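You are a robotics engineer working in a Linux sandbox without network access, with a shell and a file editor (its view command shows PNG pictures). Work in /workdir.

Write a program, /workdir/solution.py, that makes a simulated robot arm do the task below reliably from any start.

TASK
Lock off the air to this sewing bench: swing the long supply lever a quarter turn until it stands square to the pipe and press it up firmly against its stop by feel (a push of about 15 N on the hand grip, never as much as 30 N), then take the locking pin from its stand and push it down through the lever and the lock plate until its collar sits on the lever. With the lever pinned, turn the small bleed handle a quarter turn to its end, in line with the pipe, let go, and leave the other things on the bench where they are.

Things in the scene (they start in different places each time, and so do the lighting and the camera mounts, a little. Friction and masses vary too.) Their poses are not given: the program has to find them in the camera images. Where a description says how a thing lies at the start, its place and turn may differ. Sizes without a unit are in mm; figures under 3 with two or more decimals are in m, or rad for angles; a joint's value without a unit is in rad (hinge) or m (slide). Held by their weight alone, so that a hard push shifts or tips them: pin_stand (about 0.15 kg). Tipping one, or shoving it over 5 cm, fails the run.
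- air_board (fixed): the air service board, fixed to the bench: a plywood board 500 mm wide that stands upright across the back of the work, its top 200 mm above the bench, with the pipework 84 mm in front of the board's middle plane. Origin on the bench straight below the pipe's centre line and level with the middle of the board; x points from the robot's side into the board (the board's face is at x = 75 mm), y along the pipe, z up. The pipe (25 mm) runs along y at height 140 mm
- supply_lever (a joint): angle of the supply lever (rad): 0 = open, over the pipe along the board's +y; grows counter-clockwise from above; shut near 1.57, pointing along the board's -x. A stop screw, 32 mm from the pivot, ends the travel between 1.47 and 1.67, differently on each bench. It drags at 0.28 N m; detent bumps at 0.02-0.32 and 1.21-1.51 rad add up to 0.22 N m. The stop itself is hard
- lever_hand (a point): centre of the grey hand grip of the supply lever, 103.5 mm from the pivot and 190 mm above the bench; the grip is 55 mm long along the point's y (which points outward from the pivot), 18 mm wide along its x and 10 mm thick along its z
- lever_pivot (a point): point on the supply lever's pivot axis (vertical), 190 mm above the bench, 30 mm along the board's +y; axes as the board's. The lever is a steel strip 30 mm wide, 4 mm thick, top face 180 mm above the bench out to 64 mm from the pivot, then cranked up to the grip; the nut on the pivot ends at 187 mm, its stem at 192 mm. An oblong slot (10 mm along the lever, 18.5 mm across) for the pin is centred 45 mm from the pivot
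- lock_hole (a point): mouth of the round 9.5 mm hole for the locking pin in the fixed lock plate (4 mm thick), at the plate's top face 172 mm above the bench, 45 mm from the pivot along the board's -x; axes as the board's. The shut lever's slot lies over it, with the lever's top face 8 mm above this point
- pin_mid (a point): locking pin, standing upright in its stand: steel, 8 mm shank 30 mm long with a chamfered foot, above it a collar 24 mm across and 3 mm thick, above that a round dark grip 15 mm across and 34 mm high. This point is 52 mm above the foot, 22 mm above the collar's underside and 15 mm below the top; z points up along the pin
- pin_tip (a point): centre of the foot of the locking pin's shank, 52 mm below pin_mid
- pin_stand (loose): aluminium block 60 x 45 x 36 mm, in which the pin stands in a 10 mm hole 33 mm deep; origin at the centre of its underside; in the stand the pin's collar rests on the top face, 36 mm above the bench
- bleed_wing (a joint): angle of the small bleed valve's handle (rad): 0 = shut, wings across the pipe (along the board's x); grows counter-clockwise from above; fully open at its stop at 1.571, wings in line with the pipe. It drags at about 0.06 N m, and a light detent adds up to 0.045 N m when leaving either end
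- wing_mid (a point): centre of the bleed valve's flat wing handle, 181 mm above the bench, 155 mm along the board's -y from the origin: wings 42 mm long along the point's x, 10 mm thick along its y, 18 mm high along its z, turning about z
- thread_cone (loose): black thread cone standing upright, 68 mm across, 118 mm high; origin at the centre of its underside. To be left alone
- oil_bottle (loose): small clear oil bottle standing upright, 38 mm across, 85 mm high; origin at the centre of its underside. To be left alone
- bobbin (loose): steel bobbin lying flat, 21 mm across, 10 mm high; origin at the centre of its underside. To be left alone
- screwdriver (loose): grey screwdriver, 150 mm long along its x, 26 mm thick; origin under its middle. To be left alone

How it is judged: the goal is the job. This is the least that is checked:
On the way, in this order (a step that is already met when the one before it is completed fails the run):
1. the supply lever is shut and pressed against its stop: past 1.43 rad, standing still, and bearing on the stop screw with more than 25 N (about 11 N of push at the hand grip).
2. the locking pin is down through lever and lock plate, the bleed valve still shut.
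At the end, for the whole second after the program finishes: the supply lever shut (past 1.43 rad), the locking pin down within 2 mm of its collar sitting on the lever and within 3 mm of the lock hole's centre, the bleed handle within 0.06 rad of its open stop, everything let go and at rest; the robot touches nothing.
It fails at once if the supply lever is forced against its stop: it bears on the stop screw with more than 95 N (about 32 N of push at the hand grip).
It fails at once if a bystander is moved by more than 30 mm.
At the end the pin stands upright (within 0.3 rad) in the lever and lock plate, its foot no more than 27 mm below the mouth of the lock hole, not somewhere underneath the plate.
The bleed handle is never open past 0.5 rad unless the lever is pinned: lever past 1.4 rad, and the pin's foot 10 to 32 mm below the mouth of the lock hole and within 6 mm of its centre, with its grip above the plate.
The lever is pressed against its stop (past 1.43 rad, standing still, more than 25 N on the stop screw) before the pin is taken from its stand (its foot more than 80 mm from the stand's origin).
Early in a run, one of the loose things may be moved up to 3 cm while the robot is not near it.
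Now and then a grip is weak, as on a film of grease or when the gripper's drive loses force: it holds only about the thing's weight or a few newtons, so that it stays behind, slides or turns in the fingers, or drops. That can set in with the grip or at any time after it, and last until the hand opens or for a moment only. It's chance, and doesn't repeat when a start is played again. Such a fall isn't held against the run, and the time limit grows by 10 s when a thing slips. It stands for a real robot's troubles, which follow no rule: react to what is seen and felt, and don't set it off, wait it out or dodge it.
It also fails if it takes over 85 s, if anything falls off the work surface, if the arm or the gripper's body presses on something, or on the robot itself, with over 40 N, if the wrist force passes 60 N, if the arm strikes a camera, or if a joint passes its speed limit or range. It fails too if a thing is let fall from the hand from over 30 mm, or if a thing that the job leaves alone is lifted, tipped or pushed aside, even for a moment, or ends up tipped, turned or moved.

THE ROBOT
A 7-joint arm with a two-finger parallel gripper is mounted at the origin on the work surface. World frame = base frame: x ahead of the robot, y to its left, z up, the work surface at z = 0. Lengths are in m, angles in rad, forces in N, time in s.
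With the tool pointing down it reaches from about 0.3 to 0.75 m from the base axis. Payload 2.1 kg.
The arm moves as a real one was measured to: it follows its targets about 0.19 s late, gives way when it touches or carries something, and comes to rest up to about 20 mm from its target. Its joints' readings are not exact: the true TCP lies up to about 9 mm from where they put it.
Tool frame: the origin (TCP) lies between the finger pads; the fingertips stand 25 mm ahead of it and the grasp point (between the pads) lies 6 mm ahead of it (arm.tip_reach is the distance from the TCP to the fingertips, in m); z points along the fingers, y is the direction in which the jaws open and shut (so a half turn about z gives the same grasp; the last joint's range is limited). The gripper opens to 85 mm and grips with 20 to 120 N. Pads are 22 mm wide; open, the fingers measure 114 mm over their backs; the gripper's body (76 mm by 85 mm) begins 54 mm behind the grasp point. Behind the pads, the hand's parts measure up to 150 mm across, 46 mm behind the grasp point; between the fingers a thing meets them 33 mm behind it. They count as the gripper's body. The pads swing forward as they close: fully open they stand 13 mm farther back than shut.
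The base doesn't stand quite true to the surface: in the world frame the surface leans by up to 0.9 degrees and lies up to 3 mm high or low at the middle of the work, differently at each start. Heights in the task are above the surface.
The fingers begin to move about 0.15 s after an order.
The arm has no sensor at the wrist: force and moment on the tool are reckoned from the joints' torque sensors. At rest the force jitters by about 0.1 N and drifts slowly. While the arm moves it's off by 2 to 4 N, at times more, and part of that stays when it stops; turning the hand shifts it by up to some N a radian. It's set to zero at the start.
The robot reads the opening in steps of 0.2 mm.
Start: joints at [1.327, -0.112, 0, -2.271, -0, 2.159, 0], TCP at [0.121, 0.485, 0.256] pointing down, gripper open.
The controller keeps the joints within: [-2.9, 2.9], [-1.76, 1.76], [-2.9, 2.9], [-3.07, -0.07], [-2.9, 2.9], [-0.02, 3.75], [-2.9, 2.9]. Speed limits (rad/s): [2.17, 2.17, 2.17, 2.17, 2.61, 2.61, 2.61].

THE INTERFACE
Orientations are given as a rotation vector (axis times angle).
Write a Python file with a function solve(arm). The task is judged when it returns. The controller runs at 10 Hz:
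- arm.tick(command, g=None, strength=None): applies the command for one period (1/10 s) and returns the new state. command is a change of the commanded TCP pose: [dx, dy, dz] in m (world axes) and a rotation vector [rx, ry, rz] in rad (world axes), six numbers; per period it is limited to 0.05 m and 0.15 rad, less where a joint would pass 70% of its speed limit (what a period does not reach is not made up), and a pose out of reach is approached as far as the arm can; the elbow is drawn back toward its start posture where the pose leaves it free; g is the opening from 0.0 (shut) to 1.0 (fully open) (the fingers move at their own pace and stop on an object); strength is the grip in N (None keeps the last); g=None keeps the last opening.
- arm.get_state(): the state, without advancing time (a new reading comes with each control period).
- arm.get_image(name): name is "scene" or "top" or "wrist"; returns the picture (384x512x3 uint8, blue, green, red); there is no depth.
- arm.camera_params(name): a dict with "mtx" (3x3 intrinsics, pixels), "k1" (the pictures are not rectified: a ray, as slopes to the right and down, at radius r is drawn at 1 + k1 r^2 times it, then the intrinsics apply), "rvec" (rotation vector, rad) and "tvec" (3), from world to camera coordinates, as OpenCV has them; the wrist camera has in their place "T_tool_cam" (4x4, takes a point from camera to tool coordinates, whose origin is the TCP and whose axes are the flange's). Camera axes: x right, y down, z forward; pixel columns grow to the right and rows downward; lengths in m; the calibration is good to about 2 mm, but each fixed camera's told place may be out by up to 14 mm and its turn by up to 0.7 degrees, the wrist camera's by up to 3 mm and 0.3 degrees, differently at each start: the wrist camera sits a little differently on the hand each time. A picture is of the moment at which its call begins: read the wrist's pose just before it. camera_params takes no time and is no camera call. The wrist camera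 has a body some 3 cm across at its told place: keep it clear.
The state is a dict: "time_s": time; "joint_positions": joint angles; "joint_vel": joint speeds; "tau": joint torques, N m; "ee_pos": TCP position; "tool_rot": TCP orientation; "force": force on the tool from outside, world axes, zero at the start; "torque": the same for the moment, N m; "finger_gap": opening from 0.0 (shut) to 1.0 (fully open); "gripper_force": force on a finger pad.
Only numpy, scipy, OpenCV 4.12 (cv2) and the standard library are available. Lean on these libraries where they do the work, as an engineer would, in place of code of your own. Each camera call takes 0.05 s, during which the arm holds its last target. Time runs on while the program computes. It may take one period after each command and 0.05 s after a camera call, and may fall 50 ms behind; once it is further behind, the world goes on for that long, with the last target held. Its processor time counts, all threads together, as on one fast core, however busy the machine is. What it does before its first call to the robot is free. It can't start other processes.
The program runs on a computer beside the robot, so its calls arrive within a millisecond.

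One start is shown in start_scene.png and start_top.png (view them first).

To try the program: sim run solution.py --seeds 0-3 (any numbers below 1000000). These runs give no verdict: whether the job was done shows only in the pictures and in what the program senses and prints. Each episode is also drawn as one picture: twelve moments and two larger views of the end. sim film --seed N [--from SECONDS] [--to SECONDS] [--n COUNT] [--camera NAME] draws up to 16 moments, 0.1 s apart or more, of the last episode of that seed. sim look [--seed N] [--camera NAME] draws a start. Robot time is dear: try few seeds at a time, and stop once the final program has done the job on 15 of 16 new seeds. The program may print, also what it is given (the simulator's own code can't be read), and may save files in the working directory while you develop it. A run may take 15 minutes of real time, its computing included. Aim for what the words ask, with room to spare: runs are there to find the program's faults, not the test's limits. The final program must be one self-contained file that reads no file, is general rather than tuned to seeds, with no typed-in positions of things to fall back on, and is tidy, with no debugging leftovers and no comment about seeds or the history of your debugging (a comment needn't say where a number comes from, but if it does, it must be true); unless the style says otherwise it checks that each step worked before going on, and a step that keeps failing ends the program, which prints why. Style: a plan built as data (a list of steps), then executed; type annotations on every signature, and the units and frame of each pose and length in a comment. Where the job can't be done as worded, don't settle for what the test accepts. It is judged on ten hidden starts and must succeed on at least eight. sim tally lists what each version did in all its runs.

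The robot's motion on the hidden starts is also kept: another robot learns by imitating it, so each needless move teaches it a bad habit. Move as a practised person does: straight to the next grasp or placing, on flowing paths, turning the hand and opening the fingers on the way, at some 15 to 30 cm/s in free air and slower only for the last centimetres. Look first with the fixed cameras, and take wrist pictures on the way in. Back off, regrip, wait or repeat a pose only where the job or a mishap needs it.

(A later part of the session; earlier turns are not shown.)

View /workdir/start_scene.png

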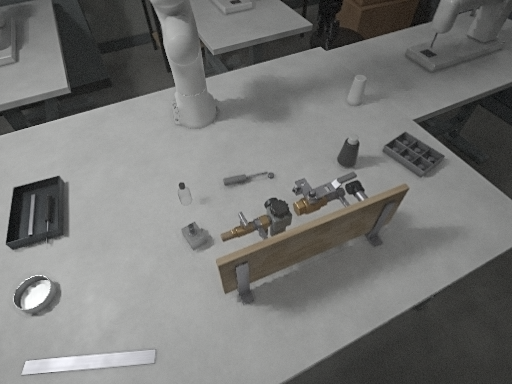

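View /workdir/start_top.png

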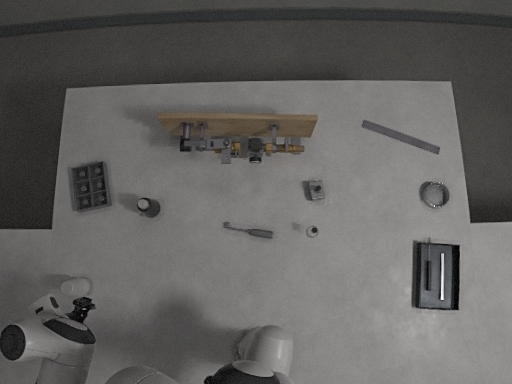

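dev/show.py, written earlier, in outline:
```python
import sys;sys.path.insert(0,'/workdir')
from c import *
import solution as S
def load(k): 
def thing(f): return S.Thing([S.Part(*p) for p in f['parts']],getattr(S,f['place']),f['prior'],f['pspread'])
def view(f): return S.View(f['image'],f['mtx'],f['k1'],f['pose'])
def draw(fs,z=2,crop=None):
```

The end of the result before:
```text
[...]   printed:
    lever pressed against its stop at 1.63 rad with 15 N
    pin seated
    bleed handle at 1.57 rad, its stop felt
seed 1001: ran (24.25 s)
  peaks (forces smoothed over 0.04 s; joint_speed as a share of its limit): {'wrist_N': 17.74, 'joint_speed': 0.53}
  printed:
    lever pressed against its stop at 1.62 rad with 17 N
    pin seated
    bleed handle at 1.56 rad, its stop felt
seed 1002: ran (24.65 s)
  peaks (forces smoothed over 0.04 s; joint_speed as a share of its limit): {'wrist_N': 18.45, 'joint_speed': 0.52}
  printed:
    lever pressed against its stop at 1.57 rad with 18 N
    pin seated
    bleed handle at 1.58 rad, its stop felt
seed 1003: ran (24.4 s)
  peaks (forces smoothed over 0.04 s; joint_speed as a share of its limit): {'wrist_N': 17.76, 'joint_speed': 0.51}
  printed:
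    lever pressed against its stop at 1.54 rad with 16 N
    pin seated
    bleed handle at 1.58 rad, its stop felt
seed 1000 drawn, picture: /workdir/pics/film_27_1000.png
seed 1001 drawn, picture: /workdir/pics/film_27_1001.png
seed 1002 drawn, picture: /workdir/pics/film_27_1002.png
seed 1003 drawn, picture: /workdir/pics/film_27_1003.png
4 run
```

```bash
cd /workdir && sim film --seed 1000 --from 15 --to 19.5 --n 12 --camera wrist; sim film --seed 1000 --from 23.3 --n 1 --camera scene; ls -t pics | head -3
```

```text
picture: /workdir/pics/part_2_1000.png
picture: /workdir/pics/part_3_1000.png
part_3_1000.png
part_2_1000.png
film_27_1003.png
```

View /workdir/pics/part_2_1000.png

View /workdir/pics/part_3_1000.png

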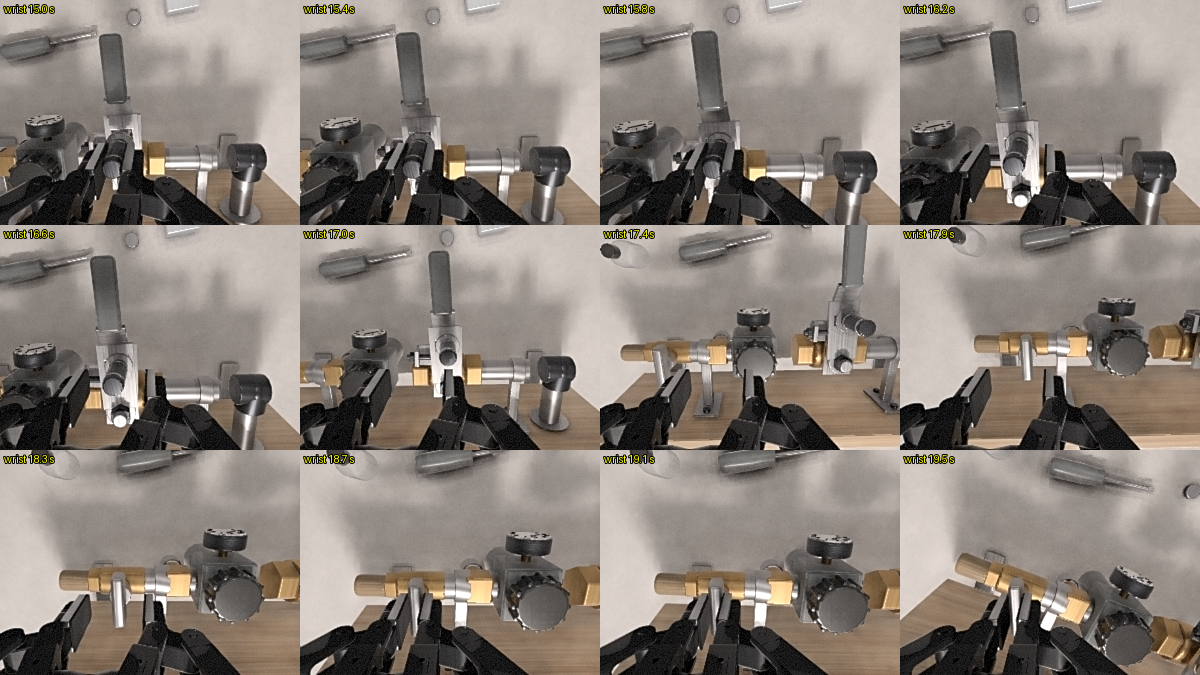

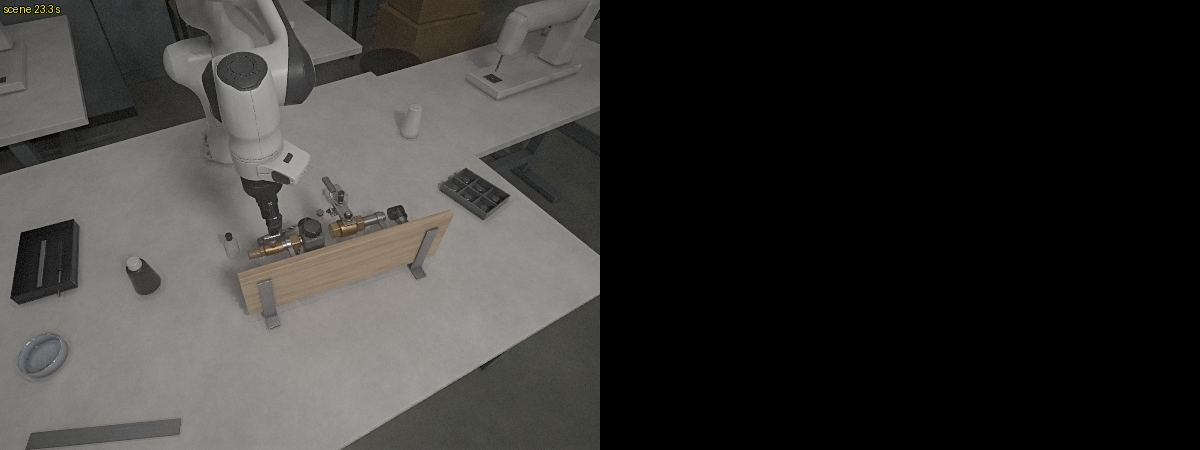

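```bash
cd /workdir/dev && export OMP_NUM_THREADS=1; ls ../data/t | head -5; ls ../data/t | wc -l; cat kin.py; cat t17.py; cat t35.py
```

```bash
cd /workdir && sim run solution.py --seeds 1004-1007
```

```text
0.png
1.png
10.png
11.png
12.png
72
import sys;sys.path.insert(0,'/workdir')
from fake2 import *
import solution as S
from solution import *
LIM=np.array([[-2.9,2.9],[-1.76,1.76],[-2.9,2.9],[-3.07,-.07],[-2.9,2.9],[-.02,3.75],[-2.9,2.9]]);VL=.07*np.array([2.17]*4+[2.61]*3)
class F(Fake):
    g=1;rec=None
    def get_state(s):return {**super().get_state(),'finger_gap':max(s.g,13.5/85),'gripper_force':50}
    def get_image(s,n):s.late=.05;return np.zeros((4,4,3),np.uint8)
    def camera_params(s,n):return dict(T_tool_cam=np.eye(4),mtx=np.eye(3),k1=0)
    def tick(s,c,g=None,st=None):
        s.g+=np.clip(g-s.g,-.17,.17);q0=s.qc.copy();o=super().tick(c)
        s.log.append([s.t,(abs(s.qc-q0)/VL).max(),np.linalg.svd(fk(s.qc,L)[2])[1][-1],np.minimum(s.qc-LIM[:,0],LIM[:,1]-s.qc).min(),*s.q[0]]);s.rec.append(o);return o
class J(Job):
    def track_board(s,*a):s.board.sightings+=1
    def track_pin(s,v):pass
    def watch_stand(s):
        if np.linalg.norm(s.stand.state[:2]-s.hand.state['ee_pos'][:2])<.12 and s.due(.25):s.hand.photo();s.stand.sightings+=1
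def setup(r,cls=J):
    f=F(int(r[0]),Q0.copy());f.rec=[];j=cls(f);b=np.r_[r[6:8]*1e-3,.183,0,0,r[5]*1e-3,0.02,0];j.board=Thing(BOARD_PARTS,place_board,b.copy(),b*0);j.top_board=b;j.stands=[np.r_[r[3:5]*1e-3,.009,0,0,0]];return f,j
def one(r):
    f,j=setup(r);h=j.hand;T=[]
    try:
        j.straddle(lambda:j.at_lever(.02),.05,.005);T.append(f.t)
        for a in np.r_[np.arange(.1,1.57,.12),[1.57]*5]:h.step(j.at_lever(a),False)
        t=f.t;j.take_pin();T.append(f.t-t);ang=h.aim[3:5]-[r[5]*1e-3,0];t=f.t;j.carry_pin();T.append(f.t-t);t=f.t
        h.reach(lambda:j.over_hole(.034),.0007,.003,j.watch_pin,2.5);T.append(f.t-t);h.move(lambda:j.over_hole(0),.04);t=f.t
        j.straddle(lambda:j.at_wing(0),.04,.003);T.append(f.t-t);h.move(lambda:j.at_wing(1.7),.1)
    except StepFailed as e:return '%d FAIL %s'%(r[0],e)
    l=np.array(f.log);c=min(clearance(j.board.poses()[0],[np.r_[o['ee_pos'],(Rot.from_rotvec(o['tool_rot'])*Rot.from_rotvec([np.pi,0,0])).as_euler('ZYX')]],HAND_POINTS) for o in f.rec if T[0]+2.6<o['time_s']<T[0]+1.8+T[1]+T[2]-1.2)
    return '%d stride %.2f sv %.3f lim %.2f clear %.0f'%(r[0],l[:,1].max(),l[:,2].min(),l[:,3].min(),c*1e3)+f' {np.round(T,1)} {ang.round(2)}'
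if __name__=='__main__':
    import multiprocessing as mp
    R=np.load('stands.npy');R[29,3:8]=471,-174,-90,548,-107;R[29,5]=-90
    X=R[[46,46,46]].copy();X[:,0]=100,101,102;X[:,[3,6]]+=np.array([[-90],[-45],[120]])
    for o in mp.get_context('fork').Pool(4).map(one,np.vstack([R,X])):print(o)
from show import *
d=load('1126');P=d['top_p'];pose=np.linalg.inv(S.transform(P['tvec'],P['rvec']));R=[]
for s in range(72):
    top=S.View(cv2.imread(f'../data/t/{s}.png'),P['mtx'],P['k1'],pose)
    b,_=S.find_board(top,top);B=S.place_board(b)[0]
    ahead = top.mask([S.box((260, 700), (-500, 500), (60,))])
    pw = top.mask([S.apply(B, np.vstack([S.PLANK.cloud, S.box((-18, 18), (-215, 185), (125, 190)), S.box((-58,), (15, 45), (172,))]))])
    st=S.find_stands(top,ahead>pw,0.)[0];l=S.apply(np.linalg.inv(B),st[:3]);R.append([s,*l[:2]*1e3,*st[:2]*1e3,b[5]*1e3,*b[:2]*1e3])
R=np.array(R);np.save('stands.npy',R);print(R[np.argsort(abs(R[:,2]))].round().astype(int))
from show import *
import time
d=load('1427');P=d['wrist_p'];cam=[f for f in d['fits'] if f['place']=='place_held_pin'][0]['pose'];ims=[]
for im,s in [(im,s) for n,im,s in d['ims'] if n=='wrist'][-6:]:
    T=S.transform(s['ee_pos'],s['tool_rot']);v=S.View(im,P['mtx'],P['k1'],T@cam);cov=S.finger_covers(T,s['finger_gap']*.085);t=time.process_time()
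    M=[];_f=S.Thing.fit;S.Thing.fit=lambda *a,**k:(M.append(_f(*a,**k)),M[-1])[1];p=S.find_fallen_pin(v,cov,.004);S.Thing.fit=_f
    print(None if p is None else (p.state*1e3).round(1),['%.2f/%.2f'%(m.share(),m.share('pin')) for m in M],'%.2f'%(time.process_time()-t))
    if p:ims.append(draw([dict(image=im,mtx=v.mtx,k1=v.k1,pose=v.pose,parts=[(q.name,q.cloud,q.body,q.weight,q.solid,q.tone) for q in p.parts],place='place_fallen_pin',prior=0,pspread=0,state=p.state,covers=cov,t=0,share=0)],4,(130,160,258,256)))
P=d['top_p'];pose=np.linalg.inv(S.transform(P['tvec'],P['rvec']));ims=ims[:4]
for s in(0,4,11,29,45,46,61,66)[:12-len(ims)]:
    top=S.View(cv2.imread(f'../data/t/{s}.png'),P['mtx'],P['k1'],pose);c=S.find_clutter(top);im=top.image.copy();px=top.project(np.c_[c,np.full(len(c),.03)]).round().astype(int).clip(0,[511,383]);im[px[:,1],px[:,0]]=0,0,255;ims.append(im)
mont(ims,4)
```

```text
seed 1004: ran (24.85 s)
  peaks (forces smoothed over 0.04 s; joint_speed as a share of its limit): {'wrist_N': 17.73, 'joint_speed': 0.52}
  printed:
    lever pressed against its stop at 1.52 rad with 16 N
    pin seated
    bleed handle at 1.61 rad, its stop felt
seed 1005: ran (26.0 s)
  peaks (forces smoothed over 0.04 s; joint_speed as a share of its limit): {'wrist_N': 20.05, 'joint_speed': 0.5}
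  printed:
    lever pressed against its stop at 1.50 rad with 16 N
    take the pin: the grip on the pin is weak
    pin seated
    bleed handle at 1.57 rad, its stop felt
seed 1006: ran (24.4 s)
  peaks (forces smoothed over 0.04 s; joint_speed as a share of its limit): {'wrist_N': 19.97, 'joint_speed': 0.52}
  printed:
    lever pressed against its stop at 1.61 rad with 18 N
    pin seated
    bleed handle at 1.55 rad, its stop felt
seed 1007: ran (28.05 s, 0.05 s of it while the program computed)
  peaks (forces smoothed over 0.04 s; joint_speed as a share of its limit): {'wrist_N': 16.06, 'joint_speed': 0.5}
  printed:
    lever pressed against its stop at 1.51 rad with 15 N
    take the pin: the pin is not where it was sought
    pin seated
    bleed handle at 1.53 rad, its stop felt
seed 1004 drawn, picture: /workdir/pics/film_31_1004.png
seed 1005 drawn, picture: /workdir/pics/film_31_1005.png
seed 1006 drawn, picture: /workdir/pics/film_31_1006.png
seed 1007 drawn, picture: /workdir/pics/film_31_1007.png
4 run
```

View /workdir/pics/film_31_1007.png

```bash
cd /workdir/dev && export OMP_NUM_THREADS=1; python3 - <<'E'
from show import *
d=load('1126');P=d['top_p'];pose=np.linalg.inv(S.transform(P['tvec'],P['rvec']));R=np.load('stands.npy');ims=[]
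for s in range(72):
    top=S.View(cv2.imread(f'../data/t/{s}.png'),P['mtx'],P['k1'],pose)
    st=R[s,3:5]*1e-3 if s!=29 else np.array([.471,-.174]);c=top.project(np.r_[st,.04]).round().astype(int)
    im=cv2.copyMakeBorder(top.image,60,60,60,60,cv2.BORDER_CONSTANT);cr=im[c[1]:c[1]+120,c[0]:c[0]+120].copy()
    cr=cv2.convertScaleAbs(cr,alpha=150/np.median(cr));r=int(np.linalg.norm(top.project(np.r_[st+[.1,0],.04])-top.project(np.r_[st,.04])))
    cv2.circle(cr,(60,60),r,(0,0,255),1);cv2.putText(cr,str(s),(2,12),0,.4,(0,255,255),1);ims.append(cr)
mont(ims,12)
E
sim tally | tail -2
```

View /tmp/a.png

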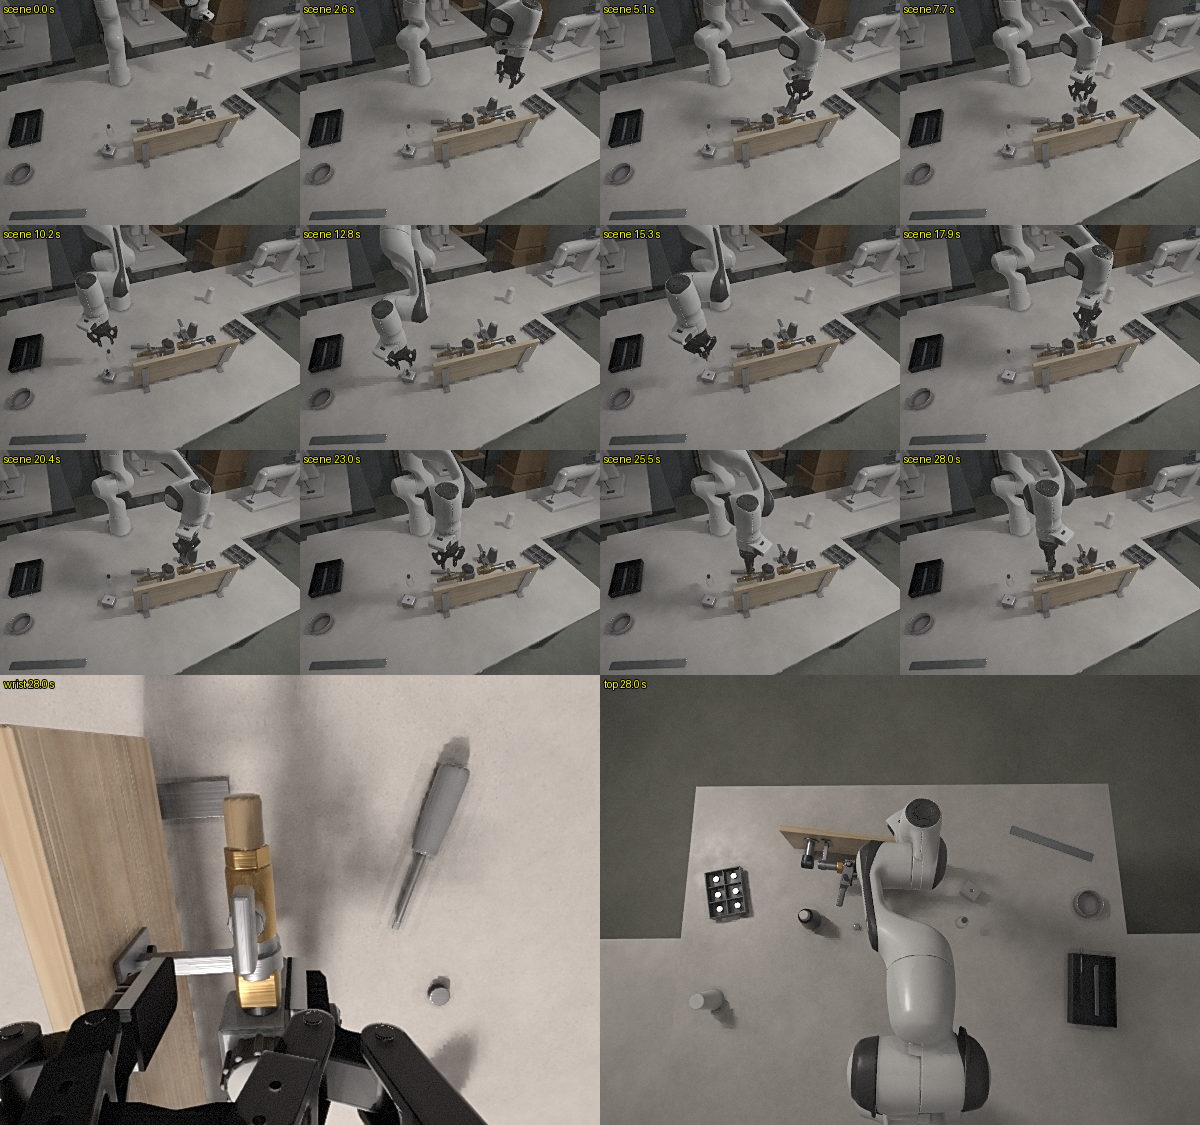

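```text
version 10, solution.py: 8 runs, on seeds 1000-1007; peak wrist force 20 N, highest fall 0 mm, largest shift of a thing to be left alone 2 mm
The program as it stands hasn't run.
```

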